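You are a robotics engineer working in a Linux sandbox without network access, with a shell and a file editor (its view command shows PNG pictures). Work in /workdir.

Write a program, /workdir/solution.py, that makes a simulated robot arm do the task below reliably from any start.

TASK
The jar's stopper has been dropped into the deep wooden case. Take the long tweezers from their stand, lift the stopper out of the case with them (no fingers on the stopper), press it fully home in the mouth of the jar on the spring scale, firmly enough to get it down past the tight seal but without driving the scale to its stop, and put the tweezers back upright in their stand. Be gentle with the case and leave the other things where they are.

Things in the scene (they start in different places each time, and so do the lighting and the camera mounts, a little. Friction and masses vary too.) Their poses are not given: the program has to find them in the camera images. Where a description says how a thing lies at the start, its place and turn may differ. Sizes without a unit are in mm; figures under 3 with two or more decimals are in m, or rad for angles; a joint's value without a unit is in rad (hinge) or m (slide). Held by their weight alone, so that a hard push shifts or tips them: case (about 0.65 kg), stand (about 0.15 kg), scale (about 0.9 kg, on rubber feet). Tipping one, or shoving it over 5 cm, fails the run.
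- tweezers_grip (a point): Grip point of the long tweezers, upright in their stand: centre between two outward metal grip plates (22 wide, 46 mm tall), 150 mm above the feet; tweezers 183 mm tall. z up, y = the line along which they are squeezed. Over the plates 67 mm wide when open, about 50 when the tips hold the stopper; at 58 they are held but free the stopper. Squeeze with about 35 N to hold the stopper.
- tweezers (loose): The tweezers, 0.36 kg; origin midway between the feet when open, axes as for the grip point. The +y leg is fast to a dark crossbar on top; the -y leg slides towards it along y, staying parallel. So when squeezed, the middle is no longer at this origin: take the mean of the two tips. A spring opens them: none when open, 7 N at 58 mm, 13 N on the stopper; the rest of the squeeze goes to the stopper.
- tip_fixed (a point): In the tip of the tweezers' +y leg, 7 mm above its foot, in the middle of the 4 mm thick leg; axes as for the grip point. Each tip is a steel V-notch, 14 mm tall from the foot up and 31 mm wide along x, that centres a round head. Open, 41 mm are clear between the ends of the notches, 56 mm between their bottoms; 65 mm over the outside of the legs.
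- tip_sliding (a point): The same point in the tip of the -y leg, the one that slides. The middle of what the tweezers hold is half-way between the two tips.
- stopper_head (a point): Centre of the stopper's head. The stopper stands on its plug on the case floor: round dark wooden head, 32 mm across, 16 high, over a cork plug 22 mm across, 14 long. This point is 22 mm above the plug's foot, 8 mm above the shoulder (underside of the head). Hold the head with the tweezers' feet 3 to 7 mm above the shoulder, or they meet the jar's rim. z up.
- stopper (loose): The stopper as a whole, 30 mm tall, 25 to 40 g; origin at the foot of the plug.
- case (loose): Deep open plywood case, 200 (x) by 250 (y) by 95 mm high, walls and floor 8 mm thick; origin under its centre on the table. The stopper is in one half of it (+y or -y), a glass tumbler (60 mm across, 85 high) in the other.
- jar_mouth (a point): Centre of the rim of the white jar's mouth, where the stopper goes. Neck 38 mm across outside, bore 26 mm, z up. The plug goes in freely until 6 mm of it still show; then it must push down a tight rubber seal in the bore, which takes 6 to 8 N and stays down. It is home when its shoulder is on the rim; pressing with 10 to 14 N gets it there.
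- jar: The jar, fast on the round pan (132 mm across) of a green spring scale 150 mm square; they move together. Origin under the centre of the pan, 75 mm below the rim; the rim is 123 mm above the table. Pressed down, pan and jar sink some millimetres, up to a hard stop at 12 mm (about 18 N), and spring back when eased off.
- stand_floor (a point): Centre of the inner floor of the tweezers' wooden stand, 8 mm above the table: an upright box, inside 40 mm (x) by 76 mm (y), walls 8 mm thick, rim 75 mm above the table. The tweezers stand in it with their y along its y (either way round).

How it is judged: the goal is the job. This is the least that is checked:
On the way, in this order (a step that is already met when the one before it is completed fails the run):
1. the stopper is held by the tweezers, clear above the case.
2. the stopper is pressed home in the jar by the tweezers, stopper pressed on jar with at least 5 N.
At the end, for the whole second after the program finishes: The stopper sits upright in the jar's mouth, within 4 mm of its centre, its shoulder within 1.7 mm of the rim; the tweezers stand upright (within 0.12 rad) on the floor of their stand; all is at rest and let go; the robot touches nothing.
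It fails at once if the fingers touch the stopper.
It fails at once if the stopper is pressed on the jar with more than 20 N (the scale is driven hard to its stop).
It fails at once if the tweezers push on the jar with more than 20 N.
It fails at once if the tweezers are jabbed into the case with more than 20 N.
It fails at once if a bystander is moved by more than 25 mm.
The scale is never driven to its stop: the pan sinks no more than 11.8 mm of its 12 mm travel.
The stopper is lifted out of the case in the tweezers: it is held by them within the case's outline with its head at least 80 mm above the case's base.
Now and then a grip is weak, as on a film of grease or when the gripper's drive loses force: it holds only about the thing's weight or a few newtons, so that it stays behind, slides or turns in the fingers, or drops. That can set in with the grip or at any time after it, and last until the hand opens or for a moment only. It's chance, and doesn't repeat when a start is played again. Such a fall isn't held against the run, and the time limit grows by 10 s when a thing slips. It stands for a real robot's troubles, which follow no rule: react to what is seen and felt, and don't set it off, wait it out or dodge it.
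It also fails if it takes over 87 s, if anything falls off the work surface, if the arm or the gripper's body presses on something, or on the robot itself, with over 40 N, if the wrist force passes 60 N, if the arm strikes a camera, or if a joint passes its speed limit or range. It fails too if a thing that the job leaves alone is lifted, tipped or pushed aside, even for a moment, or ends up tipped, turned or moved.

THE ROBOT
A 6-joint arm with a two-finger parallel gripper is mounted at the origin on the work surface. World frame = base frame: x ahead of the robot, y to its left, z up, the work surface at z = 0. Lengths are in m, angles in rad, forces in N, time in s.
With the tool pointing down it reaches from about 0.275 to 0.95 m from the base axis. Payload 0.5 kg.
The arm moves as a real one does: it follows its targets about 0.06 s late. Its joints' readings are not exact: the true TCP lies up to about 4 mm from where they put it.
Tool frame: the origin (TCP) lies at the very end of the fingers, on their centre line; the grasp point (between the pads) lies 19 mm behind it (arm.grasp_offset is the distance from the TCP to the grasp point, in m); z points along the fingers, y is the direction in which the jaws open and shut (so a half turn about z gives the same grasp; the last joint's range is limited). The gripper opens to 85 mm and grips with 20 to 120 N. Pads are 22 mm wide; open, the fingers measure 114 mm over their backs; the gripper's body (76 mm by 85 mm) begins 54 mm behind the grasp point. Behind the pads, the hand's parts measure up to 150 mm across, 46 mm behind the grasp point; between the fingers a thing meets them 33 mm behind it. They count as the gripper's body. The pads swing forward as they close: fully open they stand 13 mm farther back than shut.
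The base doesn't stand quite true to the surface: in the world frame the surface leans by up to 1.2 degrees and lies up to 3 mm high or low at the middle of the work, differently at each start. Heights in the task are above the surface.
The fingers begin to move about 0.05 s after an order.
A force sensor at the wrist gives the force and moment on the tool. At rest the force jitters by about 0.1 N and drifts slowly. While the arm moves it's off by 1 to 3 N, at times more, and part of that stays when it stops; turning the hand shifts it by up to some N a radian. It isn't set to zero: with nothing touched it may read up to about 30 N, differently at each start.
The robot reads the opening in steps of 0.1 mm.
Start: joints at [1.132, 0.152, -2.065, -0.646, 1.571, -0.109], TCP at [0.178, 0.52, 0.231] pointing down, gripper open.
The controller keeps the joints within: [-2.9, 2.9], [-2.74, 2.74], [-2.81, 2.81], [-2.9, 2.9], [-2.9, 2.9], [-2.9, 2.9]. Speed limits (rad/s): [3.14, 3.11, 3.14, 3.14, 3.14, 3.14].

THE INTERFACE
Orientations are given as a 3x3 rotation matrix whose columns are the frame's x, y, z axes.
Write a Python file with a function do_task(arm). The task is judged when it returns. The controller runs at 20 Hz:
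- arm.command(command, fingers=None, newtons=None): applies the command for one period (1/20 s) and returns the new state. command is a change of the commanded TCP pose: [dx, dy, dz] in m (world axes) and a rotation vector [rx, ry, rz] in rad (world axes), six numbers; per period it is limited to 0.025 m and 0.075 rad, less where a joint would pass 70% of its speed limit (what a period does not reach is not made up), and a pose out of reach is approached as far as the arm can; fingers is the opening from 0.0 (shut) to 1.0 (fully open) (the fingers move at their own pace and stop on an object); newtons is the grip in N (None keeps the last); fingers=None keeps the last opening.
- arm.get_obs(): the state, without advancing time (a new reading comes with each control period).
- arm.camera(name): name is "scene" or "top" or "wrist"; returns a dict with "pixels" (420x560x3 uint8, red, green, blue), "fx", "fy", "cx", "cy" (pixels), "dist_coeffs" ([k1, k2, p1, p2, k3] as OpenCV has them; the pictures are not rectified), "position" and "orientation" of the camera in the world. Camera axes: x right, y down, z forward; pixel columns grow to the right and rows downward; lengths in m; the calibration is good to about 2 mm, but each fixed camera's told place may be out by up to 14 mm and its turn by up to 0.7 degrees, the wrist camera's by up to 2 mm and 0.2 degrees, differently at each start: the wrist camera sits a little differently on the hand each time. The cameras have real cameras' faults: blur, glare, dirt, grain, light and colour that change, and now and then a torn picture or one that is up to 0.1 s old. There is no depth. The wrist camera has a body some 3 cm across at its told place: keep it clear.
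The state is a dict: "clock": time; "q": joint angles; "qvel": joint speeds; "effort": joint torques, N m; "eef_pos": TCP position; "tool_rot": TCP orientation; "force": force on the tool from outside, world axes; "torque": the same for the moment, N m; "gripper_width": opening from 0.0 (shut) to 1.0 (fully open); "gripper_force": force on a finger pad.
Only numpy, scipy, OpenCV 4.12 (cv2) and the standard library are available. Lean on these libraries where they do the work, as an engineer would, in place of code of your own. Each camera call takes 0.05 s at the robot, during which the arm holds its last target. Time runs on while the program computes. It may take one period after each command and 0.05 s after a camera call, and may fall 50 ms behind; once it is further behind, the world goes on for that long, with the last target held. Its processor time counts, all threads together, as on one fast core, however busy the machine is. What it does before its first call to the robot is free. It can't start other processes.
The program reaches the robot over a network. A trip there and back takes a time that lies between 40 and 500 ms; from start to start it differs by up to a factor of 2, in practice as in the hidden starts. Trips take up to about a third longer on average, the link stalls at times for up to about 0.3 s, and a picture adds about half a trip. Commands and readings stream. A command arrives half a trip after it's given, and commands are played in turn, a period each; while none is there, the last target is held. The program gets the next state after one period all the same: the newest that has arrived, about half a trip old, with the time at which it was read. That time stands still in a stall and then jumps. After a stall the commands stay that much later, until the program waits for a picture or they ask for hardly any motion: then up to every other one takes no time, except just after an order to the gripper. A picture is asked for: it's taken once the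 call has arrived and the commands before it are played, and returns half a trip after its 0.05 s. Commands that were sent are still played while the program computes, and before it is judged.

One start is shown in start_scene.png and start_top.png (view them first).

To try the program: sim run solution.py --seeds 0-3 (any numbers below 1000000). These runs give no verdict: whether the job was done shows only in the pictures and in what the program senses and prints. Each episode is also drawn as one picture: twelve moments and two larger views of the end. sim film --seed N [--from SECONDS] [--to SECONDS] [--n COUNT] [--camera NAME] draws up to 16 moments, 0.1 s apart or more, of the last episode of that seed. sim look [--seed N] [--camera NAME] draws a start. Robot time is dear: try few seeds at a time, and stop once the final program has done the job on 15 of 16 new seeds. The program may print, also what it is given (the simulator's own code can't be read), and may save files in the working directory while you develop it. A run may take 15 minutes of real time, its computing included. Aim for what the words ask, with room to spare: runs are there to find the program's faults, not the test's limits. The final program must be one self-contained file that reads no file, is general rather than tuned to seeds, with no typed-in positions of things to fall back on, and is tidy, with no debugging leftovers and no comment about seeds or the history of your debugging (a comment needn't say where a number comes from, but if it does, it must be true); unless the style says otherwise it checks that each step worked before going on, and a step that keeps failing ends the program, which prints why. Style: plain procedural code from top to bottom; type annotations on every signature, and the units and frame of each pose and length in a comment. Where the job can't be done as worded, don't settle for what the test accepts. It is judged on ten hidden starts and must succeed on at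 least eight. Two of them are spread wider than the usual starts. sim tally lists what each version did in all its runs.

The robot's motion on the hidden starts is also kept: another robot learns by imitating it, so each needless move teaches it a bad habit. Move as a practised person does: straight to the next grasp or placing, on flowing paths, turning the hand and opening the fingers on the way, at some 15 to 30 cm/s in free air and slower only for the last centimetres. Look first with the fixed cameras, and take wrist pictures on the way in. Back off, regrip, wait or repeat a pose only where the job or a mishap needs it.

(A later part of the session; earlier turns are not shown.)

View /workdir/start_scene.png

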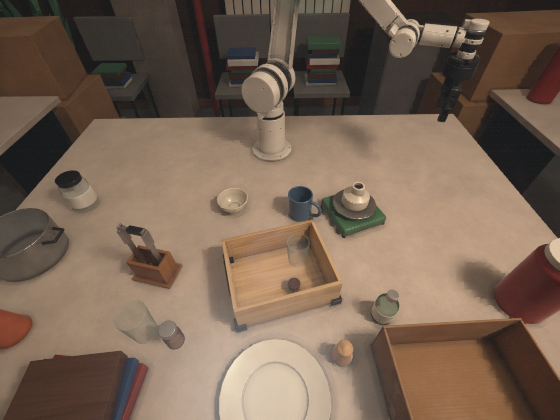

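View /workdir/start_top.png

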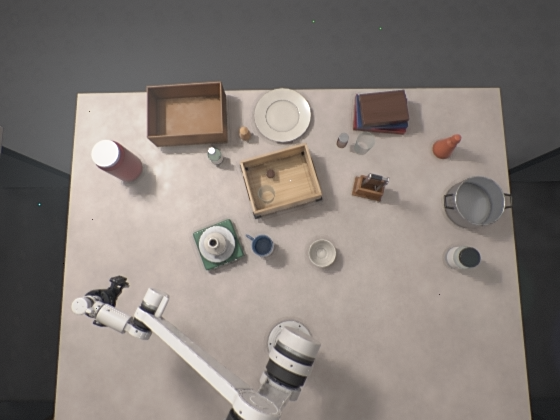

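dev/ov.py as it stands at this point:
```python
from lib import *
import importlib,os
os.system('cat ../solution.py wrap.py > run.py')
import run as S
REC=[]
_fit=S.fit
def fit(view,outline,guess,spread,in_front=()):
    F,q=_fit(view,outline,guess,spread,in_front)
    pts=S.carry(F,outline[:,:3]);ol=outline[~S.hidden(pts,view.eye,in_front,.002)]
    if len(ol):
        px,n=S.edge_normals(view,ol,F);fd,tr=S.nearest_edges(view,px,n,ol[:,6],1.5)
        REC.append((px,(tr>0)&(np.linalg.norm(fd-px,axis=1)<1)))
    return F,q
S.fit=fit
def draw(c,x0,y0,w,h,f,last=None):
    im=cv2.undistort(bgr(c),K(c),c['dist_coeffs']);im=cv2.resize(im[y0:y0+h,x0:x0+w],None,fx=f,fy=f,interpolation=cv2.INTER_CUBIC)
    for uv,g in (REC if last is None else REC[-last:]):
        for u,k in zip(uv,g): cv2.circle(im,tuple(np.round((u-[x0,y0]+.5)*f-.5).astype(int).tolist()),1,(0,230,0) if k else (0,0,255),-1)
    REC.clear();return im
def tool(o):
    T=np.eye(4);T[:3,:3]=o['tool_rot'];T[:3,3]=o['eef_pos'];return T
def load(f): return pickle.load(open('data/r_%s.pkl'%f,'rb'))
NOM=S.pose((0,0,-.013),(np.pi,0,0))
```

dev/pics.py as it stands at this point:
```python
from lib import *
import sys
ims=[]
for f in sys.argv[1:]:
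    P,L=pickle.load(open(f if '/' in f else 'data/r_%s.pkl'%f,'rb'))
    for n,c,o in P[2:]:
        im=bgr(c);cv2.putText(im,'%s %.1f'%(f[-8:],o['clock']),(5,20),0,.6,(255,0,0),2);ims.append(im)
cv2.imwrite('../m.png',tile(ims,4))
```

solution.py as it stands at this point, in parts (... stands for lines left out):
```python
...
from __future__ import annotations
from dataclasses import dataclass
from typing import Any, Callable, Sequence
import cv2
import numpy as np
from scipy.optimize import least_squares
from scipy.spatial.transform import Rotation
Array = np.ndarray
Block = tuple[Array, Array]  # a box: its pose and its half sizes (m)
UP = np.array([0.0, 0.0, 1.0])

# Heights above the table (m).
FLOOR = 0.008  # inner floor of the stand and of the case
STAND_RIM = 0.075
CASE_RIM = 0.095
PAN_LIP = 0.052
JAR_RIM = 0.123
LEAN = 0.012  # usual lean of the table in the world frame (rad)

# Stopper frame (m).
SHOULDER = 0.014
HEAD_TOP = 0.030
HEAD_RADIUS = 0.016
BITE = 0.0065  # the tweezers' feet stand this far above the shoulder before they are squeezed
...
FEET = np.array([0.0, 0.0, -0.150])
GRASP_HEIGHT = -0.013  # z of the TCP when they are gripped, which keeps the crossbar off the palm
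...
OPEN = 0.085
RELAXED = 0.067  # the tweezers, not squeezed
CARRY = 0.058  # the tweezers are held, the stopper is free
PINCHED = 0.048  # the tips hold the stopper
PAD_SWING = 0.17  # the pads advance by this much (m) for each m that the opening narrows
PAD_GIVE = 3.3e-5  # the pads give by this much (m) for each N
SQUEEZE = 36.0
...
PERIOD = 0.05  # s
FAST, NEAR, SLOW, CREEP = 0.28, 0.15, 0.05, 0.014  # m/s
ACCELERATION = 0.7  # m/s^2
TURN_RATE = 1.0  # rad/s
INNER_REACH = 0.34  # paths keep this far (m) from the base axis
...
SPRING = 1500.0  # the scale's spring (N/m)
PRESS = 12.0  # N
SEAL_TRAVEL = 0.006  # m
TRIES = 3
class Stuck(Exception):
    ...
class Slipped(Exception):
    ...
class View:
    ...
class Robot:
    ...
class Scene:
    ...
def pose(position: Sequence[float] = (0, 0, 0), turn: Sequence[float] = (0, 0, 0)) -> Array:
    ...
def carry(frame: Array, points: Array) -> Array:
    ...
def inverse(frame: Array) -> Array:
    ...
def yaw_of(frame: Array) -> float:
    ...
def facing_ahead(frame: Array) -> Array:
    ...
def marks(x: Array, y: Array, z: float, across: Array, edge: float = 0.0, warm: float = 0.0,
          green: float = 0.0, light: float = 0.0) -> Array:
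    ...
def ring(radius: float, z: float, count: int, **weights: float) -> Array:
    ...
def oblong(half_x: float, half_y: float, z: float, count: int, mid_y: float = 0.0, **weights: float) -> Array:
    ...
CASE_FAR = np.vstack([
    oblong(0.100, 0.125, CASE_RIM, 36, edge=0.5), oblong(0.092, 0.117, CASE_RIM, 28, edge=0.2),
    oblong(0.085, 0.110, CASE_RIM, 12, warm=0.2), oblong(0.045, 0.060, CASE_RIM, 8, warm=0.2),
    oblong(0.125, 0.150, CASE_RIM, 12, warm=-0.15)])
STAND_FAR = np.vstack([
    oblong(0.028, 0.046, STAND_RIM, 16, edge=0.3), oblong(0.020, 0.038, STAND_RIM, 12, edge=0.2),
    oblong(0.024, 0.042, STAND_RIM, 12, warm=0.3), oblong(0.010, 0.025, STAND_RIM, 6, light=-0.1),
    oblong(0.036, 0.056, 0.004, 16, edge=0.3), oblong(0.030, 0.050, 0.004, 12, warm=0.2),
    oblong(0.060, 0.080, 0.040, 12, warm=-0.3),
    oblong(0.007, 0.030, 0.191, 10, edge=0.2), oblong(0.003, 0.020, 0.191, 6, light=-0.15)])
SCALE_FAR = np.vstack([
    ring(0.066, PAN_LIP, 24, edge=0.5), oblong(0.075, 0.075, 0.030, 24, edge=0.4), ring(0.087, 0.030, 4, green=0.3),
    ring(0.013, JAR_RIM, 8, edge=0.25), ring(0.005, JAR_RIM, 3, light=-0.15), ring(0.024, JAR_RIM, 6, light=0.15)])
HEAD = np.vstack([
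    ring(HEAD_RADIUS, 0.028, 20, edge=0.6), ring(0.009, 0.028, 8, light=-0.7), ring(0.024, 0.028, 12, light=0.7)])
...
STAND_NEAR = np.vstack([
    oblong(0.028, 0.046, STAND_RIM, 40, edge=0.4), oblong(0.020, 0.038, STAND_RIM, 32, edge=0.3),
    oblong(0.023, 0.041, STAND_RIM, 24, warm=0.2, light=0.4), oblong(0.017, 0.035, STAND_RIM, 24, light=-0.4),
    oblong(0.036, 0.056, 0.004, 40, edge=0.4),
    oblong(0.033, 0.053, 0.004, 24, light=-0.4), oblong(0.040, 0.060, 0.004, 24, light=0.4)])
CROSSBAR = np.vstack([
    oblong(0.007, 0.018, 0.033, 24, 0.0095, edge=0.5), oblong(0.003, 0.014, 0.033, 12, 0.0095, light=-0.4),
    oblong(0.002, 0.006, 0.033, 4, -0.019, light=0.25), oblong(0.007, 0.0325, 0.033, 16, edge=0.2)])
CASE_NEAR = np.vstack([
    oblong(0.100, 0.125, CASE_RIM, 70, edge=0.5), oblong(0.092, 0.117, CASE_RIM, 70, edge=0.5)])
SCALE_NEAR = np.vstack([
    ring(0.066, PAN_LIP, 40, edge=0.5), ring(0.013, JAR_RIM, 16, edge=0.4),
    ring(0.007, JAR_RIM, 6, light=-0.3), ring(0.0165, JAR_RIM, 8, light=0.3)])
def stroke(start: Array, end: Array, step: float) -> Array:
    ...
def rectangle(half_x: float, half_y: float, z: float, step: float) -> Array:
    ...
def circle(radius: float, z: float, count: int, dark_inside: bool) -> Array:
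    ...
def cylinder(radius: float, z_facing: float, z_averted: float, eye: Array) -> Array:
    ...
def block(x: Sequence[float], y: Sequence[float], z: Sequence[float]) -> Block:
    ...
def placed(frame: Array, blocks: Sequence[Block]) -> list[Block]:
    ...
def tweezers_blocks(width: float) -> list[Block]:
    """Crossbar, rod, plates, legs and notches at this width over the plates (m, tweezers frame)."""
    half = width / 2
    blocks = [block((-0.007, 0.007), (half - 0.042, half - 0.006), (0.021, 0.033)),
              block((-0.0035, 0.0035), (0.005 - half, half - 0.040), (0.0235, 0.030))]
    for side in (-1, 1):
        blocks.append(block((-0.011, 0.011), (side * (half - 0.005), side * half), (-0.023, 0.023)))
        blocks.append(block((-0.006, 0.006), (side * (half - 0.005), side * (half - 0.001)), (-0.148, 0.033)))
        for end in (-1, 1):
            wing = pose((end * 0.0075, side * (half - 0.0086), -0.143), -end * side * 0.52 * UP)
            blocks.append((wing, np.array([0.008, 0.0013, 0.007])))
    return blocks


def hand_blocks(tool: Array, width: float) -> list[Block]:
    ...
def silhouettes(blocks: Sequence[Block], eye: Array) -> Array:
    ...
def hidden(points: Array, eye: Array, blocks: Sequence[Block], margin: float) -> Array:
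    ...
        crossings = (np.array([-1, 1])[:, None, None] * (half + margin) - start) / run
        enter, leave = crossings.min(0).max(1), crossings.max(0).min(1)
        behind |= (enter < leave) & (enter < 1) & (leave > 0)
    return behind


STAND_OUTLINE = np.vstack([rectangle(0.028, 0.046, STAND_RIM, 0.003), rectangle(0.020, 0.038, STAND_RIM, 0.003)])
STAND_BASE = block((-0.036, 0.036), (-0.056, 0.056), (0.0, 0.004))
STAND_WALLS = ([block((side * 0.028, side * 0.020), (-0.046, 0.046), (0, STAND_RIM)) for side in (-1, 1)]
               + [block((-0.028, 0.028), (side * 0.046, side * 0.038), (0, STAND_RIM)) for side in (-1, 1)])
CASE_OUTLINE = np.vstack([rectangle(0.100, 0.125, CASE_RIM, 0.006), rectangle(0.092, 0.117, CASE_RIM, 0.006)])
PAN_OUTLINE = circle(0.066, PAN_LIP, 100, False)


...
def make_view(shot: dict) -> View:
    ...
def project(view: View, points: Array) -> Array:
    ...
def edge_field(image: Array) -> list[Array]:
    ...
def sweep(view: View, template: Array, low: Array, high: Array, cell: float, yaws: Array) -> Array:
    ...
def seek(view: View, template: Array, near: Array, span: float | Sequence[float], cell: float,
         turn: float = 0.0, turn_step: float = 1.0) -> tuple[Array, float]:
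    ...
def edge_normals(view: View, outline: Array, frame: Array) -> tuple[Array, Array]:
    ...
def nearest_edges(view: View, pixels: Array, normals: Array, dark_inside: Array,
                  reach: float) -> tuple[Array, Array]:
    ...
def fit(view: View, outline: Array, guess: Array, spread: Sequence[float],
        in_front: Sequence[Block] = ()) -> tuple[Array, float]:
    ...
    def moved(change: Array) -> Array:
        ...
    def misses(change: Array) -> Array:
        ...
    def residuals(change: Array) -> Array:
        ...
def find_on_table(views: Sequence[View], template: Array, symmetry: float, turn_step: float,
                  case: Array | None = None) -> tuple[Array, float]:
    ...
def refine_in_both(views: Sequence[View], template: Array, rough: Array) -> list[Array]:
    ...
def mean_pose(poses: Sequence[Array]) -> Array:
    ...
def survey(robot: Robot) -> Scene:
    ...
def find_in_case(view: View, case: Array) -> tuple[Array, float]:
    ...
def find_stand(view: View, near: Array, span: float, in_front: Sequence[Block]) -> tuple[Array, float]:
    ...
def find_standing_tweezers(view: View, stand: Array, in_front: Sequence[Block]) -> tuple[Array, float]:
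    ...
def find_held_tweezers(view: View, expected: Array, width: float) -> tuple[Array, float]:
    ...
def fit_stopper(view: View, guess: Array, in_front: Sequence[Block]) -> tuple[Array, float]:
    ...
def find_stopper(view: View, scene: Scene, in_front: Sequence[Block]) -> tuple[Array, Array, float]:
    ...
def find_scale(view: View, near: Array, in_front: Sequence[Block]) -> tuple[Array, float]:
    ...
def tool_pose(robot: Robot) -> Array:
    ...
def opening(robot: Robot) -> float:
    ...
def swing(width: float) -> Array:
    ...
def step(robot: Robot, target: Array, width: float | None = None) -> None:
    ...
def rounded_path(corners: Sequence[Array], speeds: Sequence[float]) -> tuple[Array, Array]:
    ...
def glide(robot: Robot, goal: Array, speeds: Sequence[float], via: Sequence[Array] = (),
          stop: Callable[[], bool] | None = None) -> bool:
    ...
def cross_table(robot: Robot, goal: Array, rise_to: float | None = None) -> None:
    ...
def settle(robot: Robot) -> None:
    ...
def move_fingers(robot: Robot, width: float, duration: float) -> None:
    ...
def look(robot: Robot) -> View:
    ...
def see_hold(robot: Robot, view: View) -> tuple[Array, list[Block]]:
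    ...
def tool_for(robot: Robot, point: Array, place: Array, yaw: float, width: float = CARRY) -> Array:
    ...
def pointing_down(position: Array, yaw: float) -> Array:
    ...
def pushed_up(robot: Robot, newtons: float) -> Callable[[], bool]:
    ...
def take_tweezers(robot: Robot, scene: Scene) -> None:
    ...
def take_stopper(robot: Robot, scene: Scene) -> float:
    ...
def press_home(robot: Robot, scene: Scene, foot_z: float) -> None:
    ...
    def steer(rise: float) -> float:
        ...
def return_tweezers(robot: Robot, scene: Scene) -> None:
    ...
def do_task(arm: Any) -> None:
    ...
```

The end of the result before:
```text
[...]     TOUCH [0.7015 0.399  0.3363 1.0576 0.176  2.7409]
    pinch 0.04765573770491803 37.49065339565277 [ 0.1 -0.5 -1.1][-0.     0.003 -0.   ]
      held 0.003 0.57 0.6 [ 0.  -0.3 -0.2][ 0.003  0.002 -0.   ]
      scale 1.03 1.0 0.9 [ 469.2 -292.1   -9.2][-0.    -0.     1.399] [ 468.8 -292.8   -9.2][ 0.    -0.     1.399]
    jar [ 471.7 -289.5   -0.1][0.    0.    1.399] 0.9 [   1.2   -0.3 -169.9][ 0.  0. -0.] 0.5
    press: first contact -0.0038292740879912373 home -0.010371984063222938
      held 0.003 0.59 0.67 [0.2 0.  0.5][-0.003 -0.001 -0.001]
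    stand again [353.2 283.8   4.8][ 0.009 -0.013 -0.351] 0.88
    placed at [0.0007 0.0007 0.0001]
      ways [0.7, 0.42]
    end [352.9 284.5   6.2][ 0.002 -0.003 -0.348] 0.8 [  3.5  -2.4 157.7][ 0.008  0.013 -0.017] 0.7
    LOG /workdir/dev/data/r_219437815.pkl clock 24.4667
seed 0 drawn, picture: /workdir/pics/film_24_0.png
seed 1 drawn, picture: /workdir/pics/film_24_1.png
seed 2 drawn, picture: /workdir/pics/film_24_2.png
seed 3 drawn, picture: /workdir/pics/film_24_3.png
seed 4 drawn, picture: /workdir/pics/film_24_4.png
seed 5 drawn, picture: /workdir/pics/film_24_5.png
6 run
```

```bash
cd /workdir; sed -i 's/PAN_LIP = 0.052/PAN_LIP = 0.048/; s/side \* (half - 0.0086), -0.143)/side * (half - 0.0086), -0.1415)/; s/np.array(\[0.008, 0.0013, 0.007\])/np.array([0.008, 0.0013, 0.0055])/; s/(-0.148, 0.033)/(-0.1465, 0.033)/; s/block((-0.036, 0.036), (-0.056/block((-0.0367, 0.0367), (-0.056/' solution.py; cd dev; cat > t8.py <<'E'
from ov import *
ims=[]
for f in '219411661 219410928 219411771 219412887 219446606 219437815'.split():
    P,L=load(f);print(f)
    n,c,o=P[4];v=S.make_view(c);w=o['gripper_width']*.085
    tw,q=S.find_held_tweezers(v,tool(o)@S.swing(w)@NOM,w+3.3e-5*o['gripper_force']);REC.clear()
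    B=S.placed(tw,S.tweezers_blocks(w+.001))
    sp,q=S.fit_stopper(v,tw@S.pose((0,0,-.1698)),[]);print('   stopper',S.show(S.inverse(tw)@sp),q)
    ims.append(draw(c,250,160,80,75,7))
    # lift deviation
    T=np.array([o['clock'] for _,_,o in L]);i=np.argmax([o['gripper_force']>3 for _,_,o in L])
    tip=np.array([S.carry(tool(o),np.array([0,0,.137])) for _,_,o in L]);r=tip[i,:2]/np.linalg.norm(tip[i,:2])
    j=i+np.argmax(tip[i:,2]>tip[i+4,2]+.0008)
    print('   lift',[(round((p[2]-tip[j-3,2])*1e3),round((p-tip[j-3])[:2]@r*1e3,1)) for p in tip[j-2:j+14]].__repr__().replace('np.float64',''))
cv2.imwrite('../m2.png',tile(ims,3))
E
python3 t8.py; python3 pics.py 219446606 219437815
```

View /workdir/m.png

View /workdir/m2.png

```text
219411661
  held 0.003 0.61 0.73 [-0.1 -0.5 -1.9][ 0.004  0.017 -0.   ]
   stopper [   1.     0.4 -169.8][0. 0. 0.] 0.6041666666666666
   lift [(0, (-1.1)), (1, (-4.5)), (3, (-7.6)), (7, (-9.1)), (14, (-9.1)), (24, (-8.0)), (33, (-7.1)), (41, (-6.6)), (48, (-6.4)), (56, (-6.5)), (63, (-6.5)), (69, (-6.5)), (76, (-6.5)), (85, (-6.8)), (91, (-7.2)), (99, (-8.0))]
219410928
  held 0.003 0.61 0.64 [ 0.8  1.1 -0.4][ 0.002  0.034 -0.001]
   stopper [   0.8   -0.2 -169.8][-0.  0. -0.] 0.5
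   lift [(0, (-0.2)), (0, (-1.5)), (1, (-4.7)), (3, (-8.0)), (8, (-9.4)), (14, (-9.4)), (24, (-8.4)), (32, (-7.5)), (39, (-7.1)), (48, (-6.8)), (55, (-6.9)), (63, (-6.9)), (70, (-6.8)), (78, (-6.8)), (84, (-6.9)), (91, (-7.1))]
219411771
  held 0.003 0.62 0.75 [ 0.8 -0.  -0.9][0.    0.013 0.   ]
   stopper [   1.     0.3 -169.8][-0.  0. -0.] 0.7083333333333334
   lift [(0, (-1.0)), (1, (-4.0)), (3, (-7.6)), (7, (-9.0)), (15, (-9.3)), (22, (-8.6)), (30, (-7.7)), (39, (-7.0)), (47, (-6.8)), (53, (-6.8)), (62, (-6.8)), (69, (-6.8)), (77, (-6.8)), (83, (-6.8)), (91, (-7.0)), (97, (-7.2))]
219412887
  held 0.003 0.67 0.71 [ 0.3  0.2 -2. ][-0.    -0.014  0.001]
   stopper [   0.7    0.  -169.8][ 0.  0. -0.] 0.4166666666666667
   lift [(0, (-0.3)), (0, (-2.3)), (1, (-5.9)), (5, (-8.1)), (12, (-8.3)), (21, (-6.7)), (31, (-5.0)), (40, (-4.2)), (47, (-4.0)), (55, (-4.2)), (62, (-4.3)), (69, (-4.4)), (77, (-4.6)), (84, (-5.3)), (91, (-6.5)), (99, (-8.3))]
219446606
  held 0.003 0.52 0.63 [-0.   0.2 -3.5][-0.009  0.023  0.003]
   stopper [   0.2   -0.1 -169.8][ 0.  0. -0.] 0.5
   lift [(0, (-1.1)), (1, (-4.0)), (2, (-7.6)), (6, (-9.3)), (15, (-9.1)), (23, (-8.0)), (32, (-7.1)), (40, (-6.6)), (48, (-6.5)), (54, (-6.5)), (62, (-6.6)), (70, (-6.7)), (77, (-6.8)), (85, (-7.3)), (92, (-8.1)), (99, (-9.3))]
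219437815
  held 0.003 0.57 0.59 [ 0.  -0.3 -2.5][ 0.005  0.021 -0.   ]
   stopper [   1.4   -0.2 -169.8][ 0.  0. -0.] 0.5208333333333334
   lift [(0, (-1.0)), (1, (-4.4)), (3, (-8.7)), (8, (-10.1)), (15, (-9.6)), (24, (-8.5)), (32, (-7.5)), (40, (-7.0)), (47, (-6.9)), (55, (-6.8)), (62, (-6.8)), (70, (-6.8)), (77, (-6.8)), (84, (-6.8)), (92, (-6.9)), (99, (-7.2))]
```

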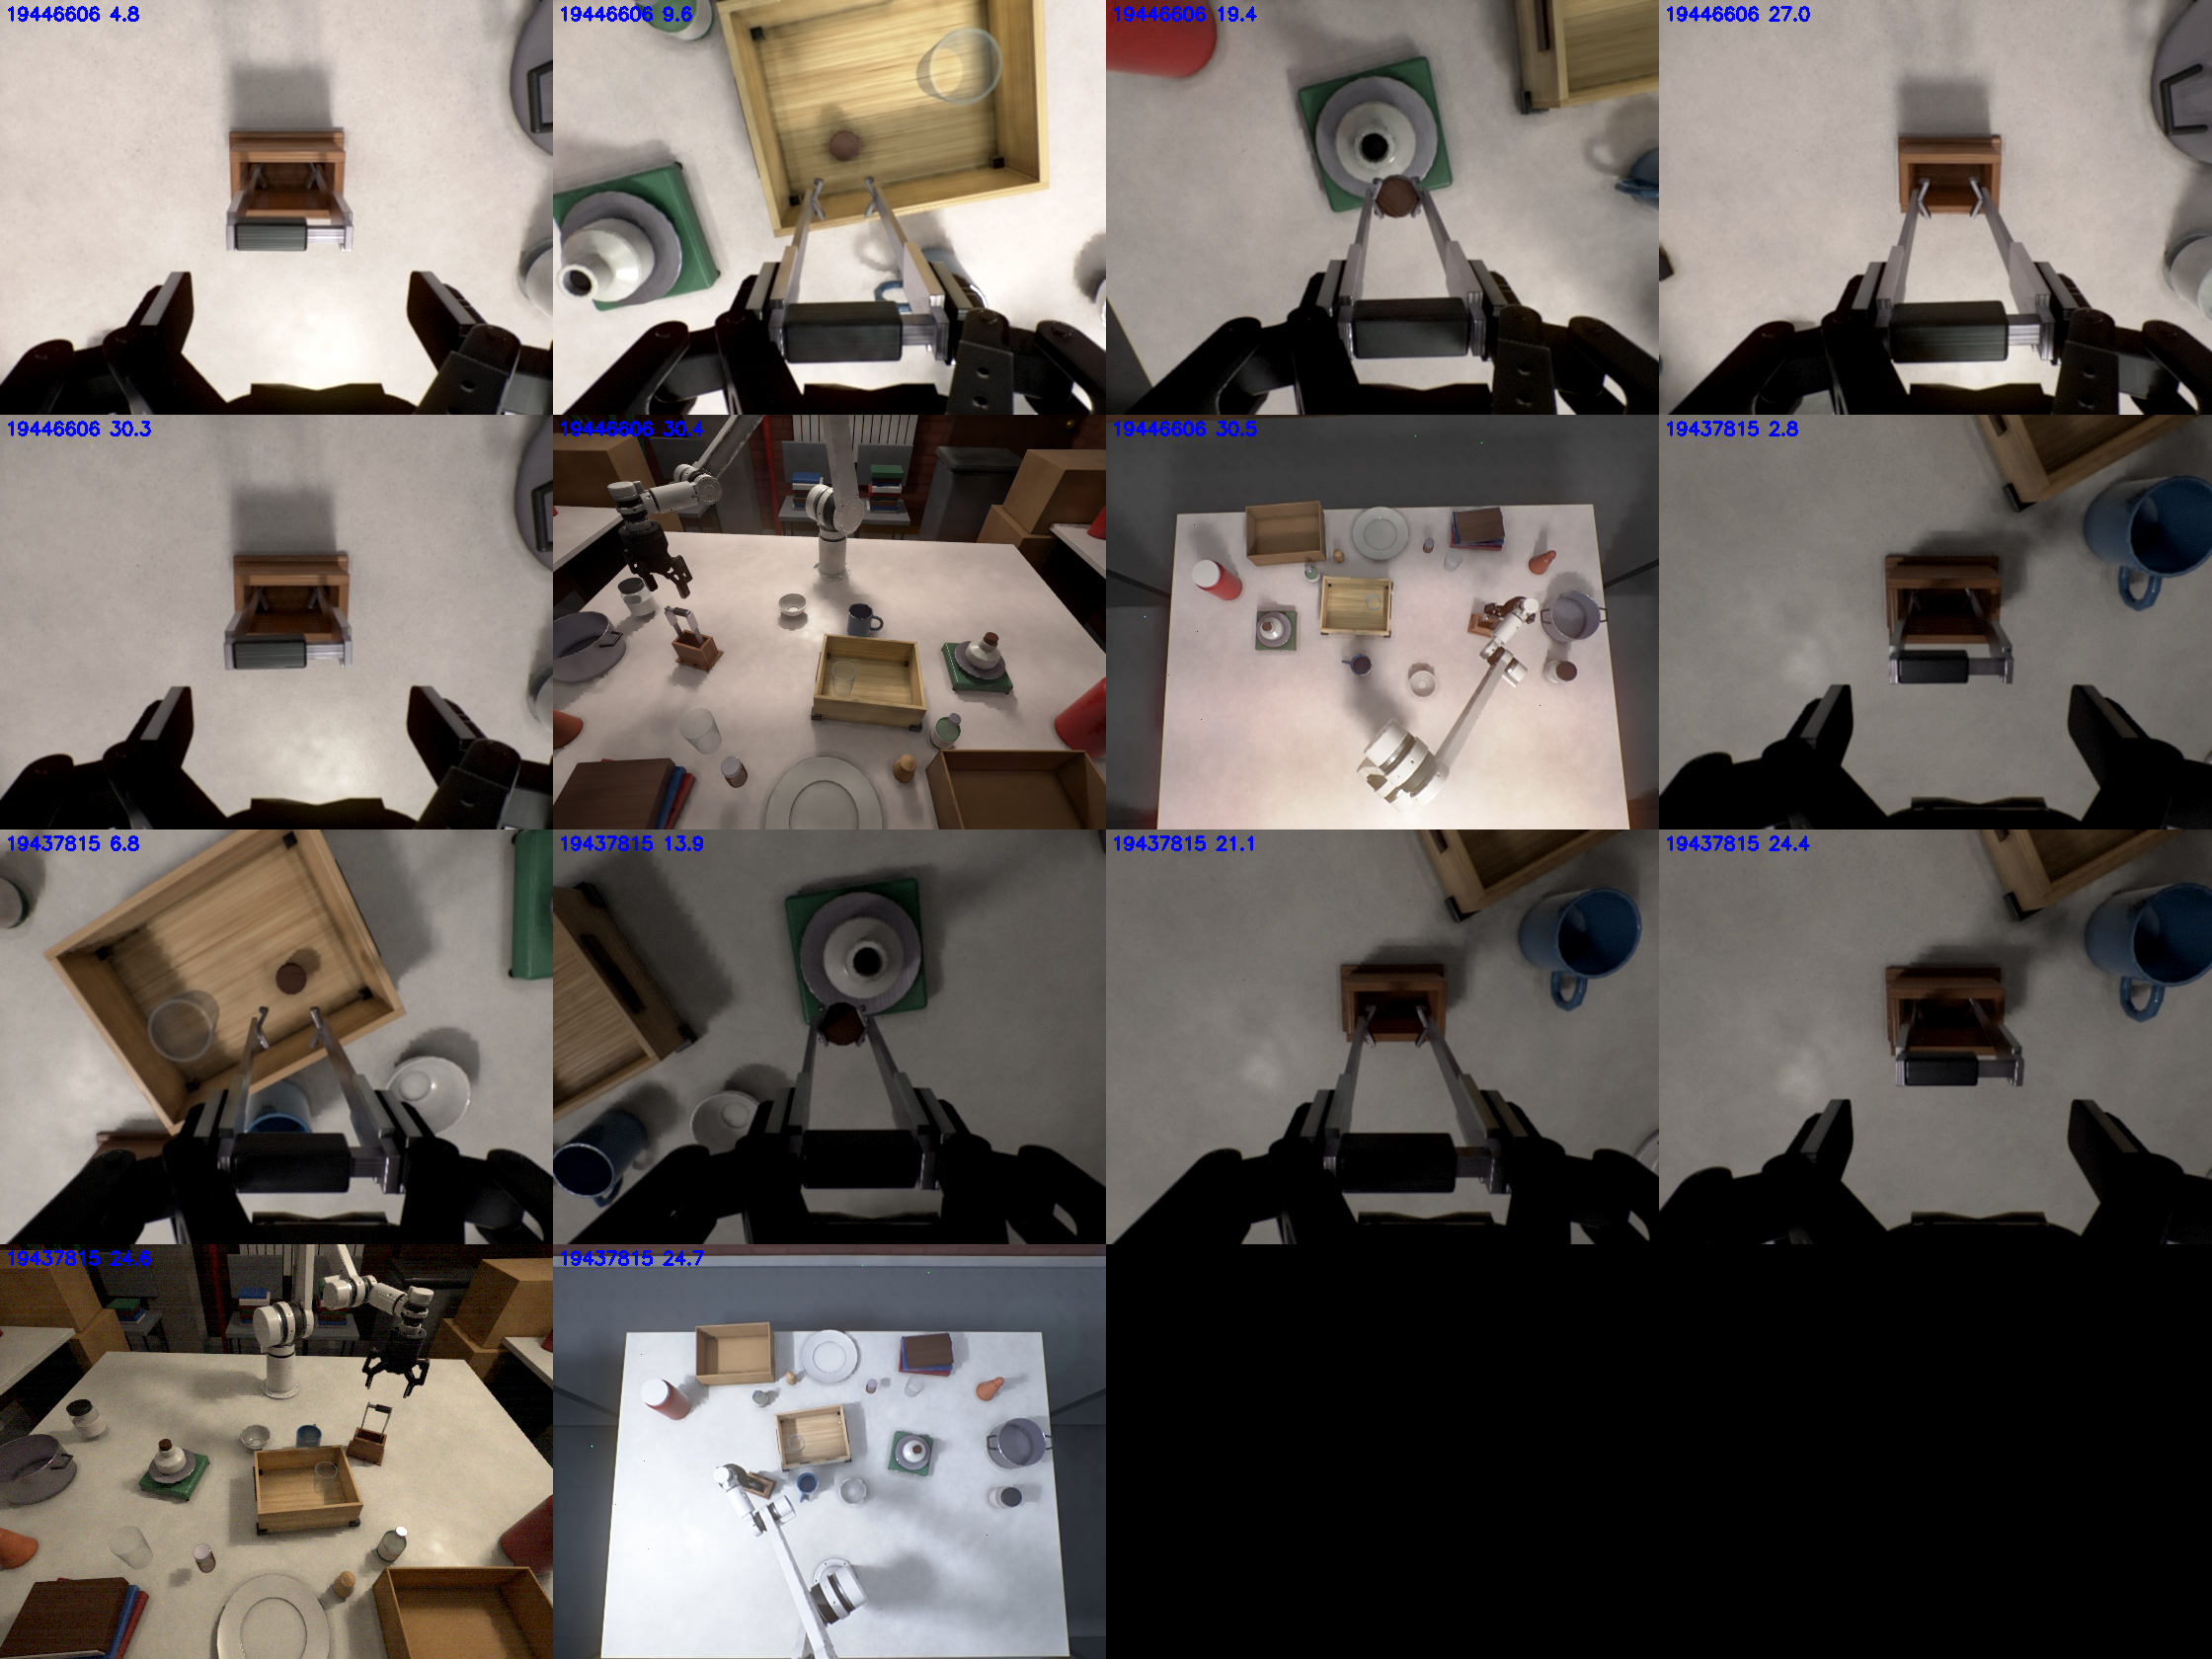

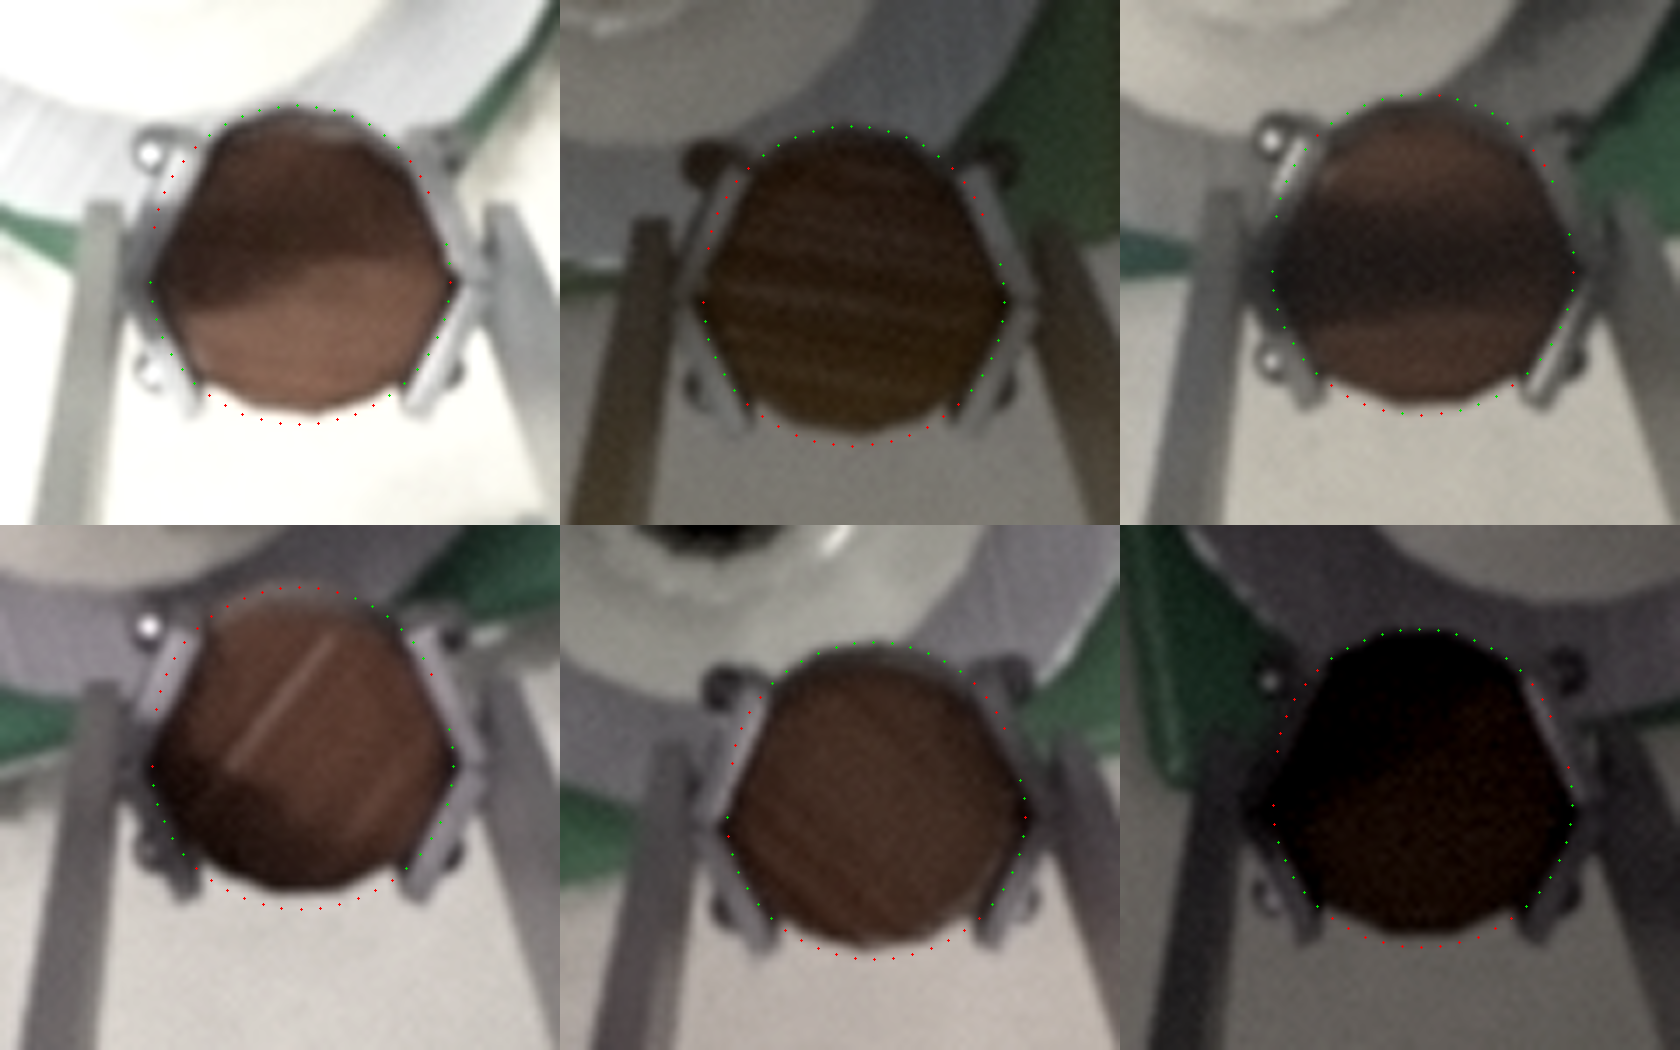

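```bash
cd /workdir/dev; cat > t9.py <<'E'
from ov import *
import sys
from scipy.spatial.transform import Rotation as Ro
P,L=load(sys.argv[1]);T=tool(P[0][2]);C=[]
for c,f,o in L:
    T=T.copy();T[:3,3]+=c[:3];T[:3,:3]=Ro.from_rotvec(c[3:]).as_matrix()@T[:3,:3];C.append(T)
for k,(c,f,o) in enumerate(L):
    if abs(c[2])>1e-5 and np.hypot(*c[:2])<.001 and k%int(sys.argv[2])==0:
        M=tool(o);R=C[k-2];r=np.r_[M[:2,3]/np.linalg.norm(M[:2,3]),0];t=np.cross([0,0,1],r);tp=np.array([0,0,.137]);d=S.carry(M,tp)-S.carry(R,tp)
        print('%.2f z %.0f vz %.0f  tcp rad %.1f  tip rad %.1f tan %.1f  dz %.1f'%(o['clock'],M[2,3]*1e3,c[2]*2e4,(M[:3,3]-R[:3,3])@r*1e3,d@r*1e3,d@t*1e3,d[2]*1e3))
E
python3 t9.py 219411771 2
```

```text
4.36 z 233 vz -21  tcp rad -0.9  tip rad -0.6 tan 0.7  dz 0.9
4.87 z 188 vz -146  tcp rad 1.4  tip rad 2.2 tan 0.1  dz 2.6
4.96 z 174 vz -115  tcp rad 1.3  tip rad 2.0 tan -0.2  dz 3.6
5.06 z 161 vz -96  tcp rad 1.0  tip rad 1.4 tan -0.1  dz 2.2
5.17 z 150 vz -54  tcp rad 1.0  tip rad 1.4 tan -0.1  dz 1.1
5.26 z 143 vz -7  tcp rad 0.6  tip rad 0.8 tan -0.0  dz 1.0
5.87 z 141 vz 7  tcp rad 1.2  tip rad 2.1 tan 0.4  dz 1.2
5.96 z 141 vz 55  tcp rad 1.1  tip rad 2.0 tan 0.4  dz 0.9
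6.06 z 142 vz 121  tcp rad -1.6  tip rad -2.0 tan 0.9  dz -2.5
6.16 z 148 vz 150  tcp rad -5.3  tip rad -7.1 tan 1.6  dz -6.6
6.26 z 163 vz 150  tcp rad -5.3  tip rad -6.8 tan 1.5  dz -6.4
6.37 z 181 vz 150  tcp rad -4.2  tip rad -5.2 tan 1.3  dz -3.7
6.46 z 195 vz 150  tcp rad -4.1  tip rad -5.1 tan 1.3  dz -4.8
6.57 z 211 vz 149  tcp rad -4.2  tip rad -5.1 tan 1.2  dz -3.9
8.36 z 267 vz -4  tcp rad -0.5  tip rad -0.3 tan -0.2  dz 0.6
8.87 z 234 vz -150  tcp rad 3.3  tip rad 4.1 tan -0.7  dz 1.5
8.96 z 222 vz -150  tcp rad 4.6  tip rad 5.8 tan -0.8  dz 3.9
9.06 z 207 vz -120  tcp rad 3.9  tip rad 5.0 tan -0.7  dz 3.8
9.16 z 193 vz -65  tcp rad 3.5  tip rad 4.3 tan -0.6  dz 3.0
9.27 z 183 vz -50  tcp rad 2.6  tip rad 3.1 tan -0.2  dz 0.9
9.36 z 179 vz -50  tcp rad 2.1  tip rad 2.7 tan 0.0  dz 1.8
9.47 z 174 vz -44  tcp rad 1.7  tip rad 2.5 tan 0.2  dz 1.9
9.56 z 169 vz -13  tcp rad 1.0  tip rad 1.5 tan 0.4  dz 1.7
9.77 z 165 vz -20  tcp rad 0.3  tip rad 0.6 tan 0.6  dz 0.4
9.86 z 165 vz -20  tcp rad 0.9  tip rad 1.5 tan 0.5  dz 1.8
9.96 z 162 vz -20  tcp rad 0.4  tip rad 0.8 tan 0.5  dz 1.3
10.07 z 159 vz -20  tcp rad 0.1  tip rad 0.4 tan 0.7  dz 0.5
10.16 z 158 vz -20  tcp rad 0.2  tip rad 0.4 tan 0.7  dz 0.6
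10.27 z 155 vz -20  tcp rad 0.2  tip rad 0.4 tan 0.7  dz 0.5
10.37 z 153 vz -8  tcp rad 0.1  tip rad 0.3 tan 0.7  dz 0.6
10.46 z 152 vz -8  tcp rad -0.0  tip rad 0.1 tan 0.7  dz 0.3
10.56 z 152 vz -8  tcp rad 0.2  tip rad 0.5 tan 0.7  dz 0.7
10.66 z 151 vz -8  tcp rad 0.2  tip rad 0.5 tan 0.7  dz 0.8
10.77 z 150 vz -8  tcp rad 0.2  tip rad 0.4 tan 0.7  dz 0.7
10.86 z 150 vz -8  tcp rad 0.1  tip rad 0.4 tan 0.7  dz 0.7
10.96 z 149 vz -8  tcp rad 0.1  tip rad 0.4 tan 0.7  dz 0.7
11.07 z 148 vz -8  tcp rad 0.2  tip rad 0.4 tan 0.7  dz 0.7
11.16 z 147 vz -8  tcp rad 0.2  tip rad 0.4 tan 0.7  dz 0.8
11.26 z 146 vz -8  tcp rad 0.1  tip rad 0.4 tan 0.7  dz 0.7
11.36 z 146 vz -8  tcp rad 0.3  tip rad 0.6 tan 0.7  dz 0.8
11.47 z 146 vz 22  tcp rad 0.8  tip rad 1.3 tan 0.6  dz 1.5
11.56 z 146 vz 46  tcp rad 0.8  tip rad 1.3 tan 0.6  dz -0.1
11.67 z 146 vz 50  tcp rad -1.9  tip rad -2.8 tan 1.0  dz -3.9
11.76 z 150 vz 50  tcp rad -3.7  tip rad -5.0 tan 1.3  dz -5.1
11.86 z 157 vz 34  tcp rad -2.4  tip rad -3.1 tan 1.1  dz -2.9
11.97 z 164 vz 6  tcp rad -0.6  tip rad -0.5 tan 0.8  dz -0.0
12.56 z 166 vz 7  tcp rad 0.1  tip rad 0.4 tan 0.7  dz 1.0
12.67 z 166 vz 55  tcp rad 0.0  tip rad 0.3 tan 0.7  dz 0.7
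12.77 z 167 vz 121  tcp rad -0.9  tip rad -1.5 tan 0.9  dz -1.9
12.87 z 177 vz 150  tcp rad -1.3  tip rad -2.1 tan 1.0  dz -2.8
12.96 z 192 vz 150  tcp rad -0.5  tip rad -0.8 tan 0.9  dz -2.6
13.07 z 209 vz 150  tcp rad 0.1  tip rad 0.2 tan 0.7  dz 0.1
13.17 z 224 vz 150  tcp rad -0.0  tip rad 0.1 tan 0.7  dz 0.2
13.27 z 239 vz 149  tcp rad -0.1  tip rad -0.0 tan 0.8  dz 0.0
16.28 z 303 vz -50  tcp rad 1.4  tip rad 1.2 tan 0.5  dz -0.3
16.39 z 301 vz -31  tcp rad 3.0  tip rad 3.7 tan -0.1  dz 2.7
16.48 z 298 vz -3  tcp rad 2.1  tip rad 2.8 tan -0.0  dz 3.3
16.59 z 295 vz -14  tcp rad 0.9  tip rad 1.2 tan 0.1  dz 1.6
16.69 z 294 vz -20  tcp rad 1.1  tip rad 1.5 tan 0.2  dz 1.7
16.79 z 292 vz -20  tcp rad 0.8  tip rad 1.2 tan 0.2  dz 1.7
16.79 z 292 vz -20  tcp rad 1.0  tip rad 1.4 tan 0.3  dz 3.7
16.99 z 288 vz -20  tcp rad 0.3  tip rad 0.3 tan 0.0  dz 2.3
17.09 z 288 vz -20  tcp rad 0.9  tip rad 1.2 tan -0.0  dz 3.9
17.19 z 286 vz -20  tcp rad 0.4  tip rad 0.6 tan -0.1  dz 3.5
17.29 z 283 vz -20  tcp rad 0.3  tip rad 0.4 tan -0.2  dz 3.0
17.39 z 281 vz -20  tcp rad 0.3  tip rad 0.4 tan -0.3  dz 3.0
17.49 z 279 vz -20  tcp rad 0.2  tip rad 0.3 tan -0.3  dz 3.2
17.59 z 278 vz -20  tcp rad 0.3  tip rad 0.5 tan -0.5  dz 3.5
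17.68 z 276 vz -20  tcp rad 0.5  tip rad 0.7 tan -0.7  dz 4.0
17.78 z 274 vz -4  tcp rad 0.7  tip rad 1.0 tan -0.9  dz 4.3
17.88 z 272 vz -16  tcp rad 0.8  tip rad 1.2 tan -1.0  dz 3.1
17.99 z 271 vz -18  tcp rad 1.0  tip rad 1.2 tan -1.1  dz 2.6
18.08 z 270 vz -2  tcp rad 1.1  tip rad 1.5 tan -1.3  dz 3.8
18.18 z 268 vz -15  tcp rad 1.2  tip rad 1.6 tan -1.4  dz 3.1
18.29 z 267 vz -1  tcp rad 1.3  tip rad 1.8 tan -1.5  dz 2.7
18.38 z 267 vz -1  tcp rad 1.5  tip rad 2.1 tan -1.7  dz 2.8
18.68 z 266 vz 20  tcp rad 1.9  tip rad 2.6 tan -2.1  dz 2.2
18.78 z 266 vz 20  tcp rad 2.1  tip rad 2.7 tan -2.1  dz 0.1
18.89 z 265 vz 20  tcp rad 1.8  tip rad 2.2 tan -2.0  dz -2.2
18.97 z 266 vz 20  tcp rad 1.6  tip rad 1.8 tan -1.9  dz -4.0
18.97 z 266 vz 20  tcp rad 1.5  tip rad 1.7 tan -1.9  dz -6.0
19.19 z 269 vz 20  tcp rad 0.4  tip rad 0.2 tan -1.3  dz -4.7
19.88 z 276 vz 7  tcp rad -0.3  tip rad -0.6 tan 0.4  dz -0.1
19.99 z 277 vz 55  tcp rad -0.2  tip rad -0.4 tan 0.4  dz -0.3
20.09 z 277 vz 121  tcp rad -0.0  tip rad -0.2 tan 0.3  dz -4.1
20.19 z 279 vz 150  tcp rad 0.4  tip rad 0.4 tan 0.3  dz -12.5
23.64 z 259 vz -7  tcp rad -0.5  tip rad -0.3 tan 1.0  dz 0.9
23.74 z 259 vz -55  tcp rad -0.1  tip rad 0.3 tan 0.9  dz 1.1
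23.84 z 258 vz -121  tcp rad 2.5  tip rad 3.8 tan 0.4  dz 4.3
23.95 z 248 vz -150  tcp rad 3.7  tip rad 5.5 tan 0.2  dz 4.7
24.05 z 232 vz -150  tcp rad 2.6  tip rad 3.9 tan 0.3  dz 3.0
24.14 z 217 vz -150  tcp rad 2.3  tip rad 3.2 tan 0.4  dz 3.3
24.24 z 202 vz -150  tcp rad 2.4  tip rad 3.4 tan 0.4  dz 3.2
24.34 z 187 vz -140  tcp rad 2.0  tip rad 2.7 tan 0.4  dz 3.4
24.44 z 177 vz -88  tcp rad 2.5  tip rad 3.4 tan 0.3  dz 7.8
24.55 z 164 vz -52  tcp rad 2.2  tip rad 2.9 tan 0.4  dz 4.6
24.65 z 155 vz -49  tcp rad 1.2  tip rad 1.4 tan 0.6  dz 2.0
24.74 z 151 vz -28  tcp rad 1.2  tip rad 1.8 tan 0.6  dz 3.2
24.85 z 147 vz -14  tcp rad 0.8  tip rad 1.4 tan 0.6  dz 2.3
24.95 z 145 vz -14  tcp rad 0.2  tip rad 0.5 tan 0.7  dz 1.2
25.04 z 144 vz -14  tcp rad 0.3  tip rad 0.7 tan 0.7  dz 1.7
25.14 z 142 vz -14  tcp rad 0.3  tip rad 0.8 tan 0.5  dz 1.8
25.85 z 139 vz 25  tcp rad 0.3  tip rad 0.7 tan 0.4  dz 1.0
25.94 z 139 vz 87  tcp rad -0.4  tip rad -0.4 tan 0.6  dz -1.2
26.04 z 139 vz 141  tcp rad -3.4  tip rad -4.9 tan 1.1  dz -7.9
26.14 z 149 vz 150  tcp rad -5.5  tip rad -7.6 tan 1.5  dz -11.5
26.24 z 165 vz 150  tcp rad -4.5  tip rad -6.0 tan 1.3  dz -10.3
26.35 z 182 vz 139  tcp rad -3.7  tip rad -4.9 tan 1.1  dz -8.0
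26.44 z 196 vz 81  tcp rad -3.6  tip rad -4.7 tan 1.1  dz -8.8
26.54 z 209 vz 22  tcp rad -3.0  tip rad -3.7 tan 1.0  dz -5.8
```

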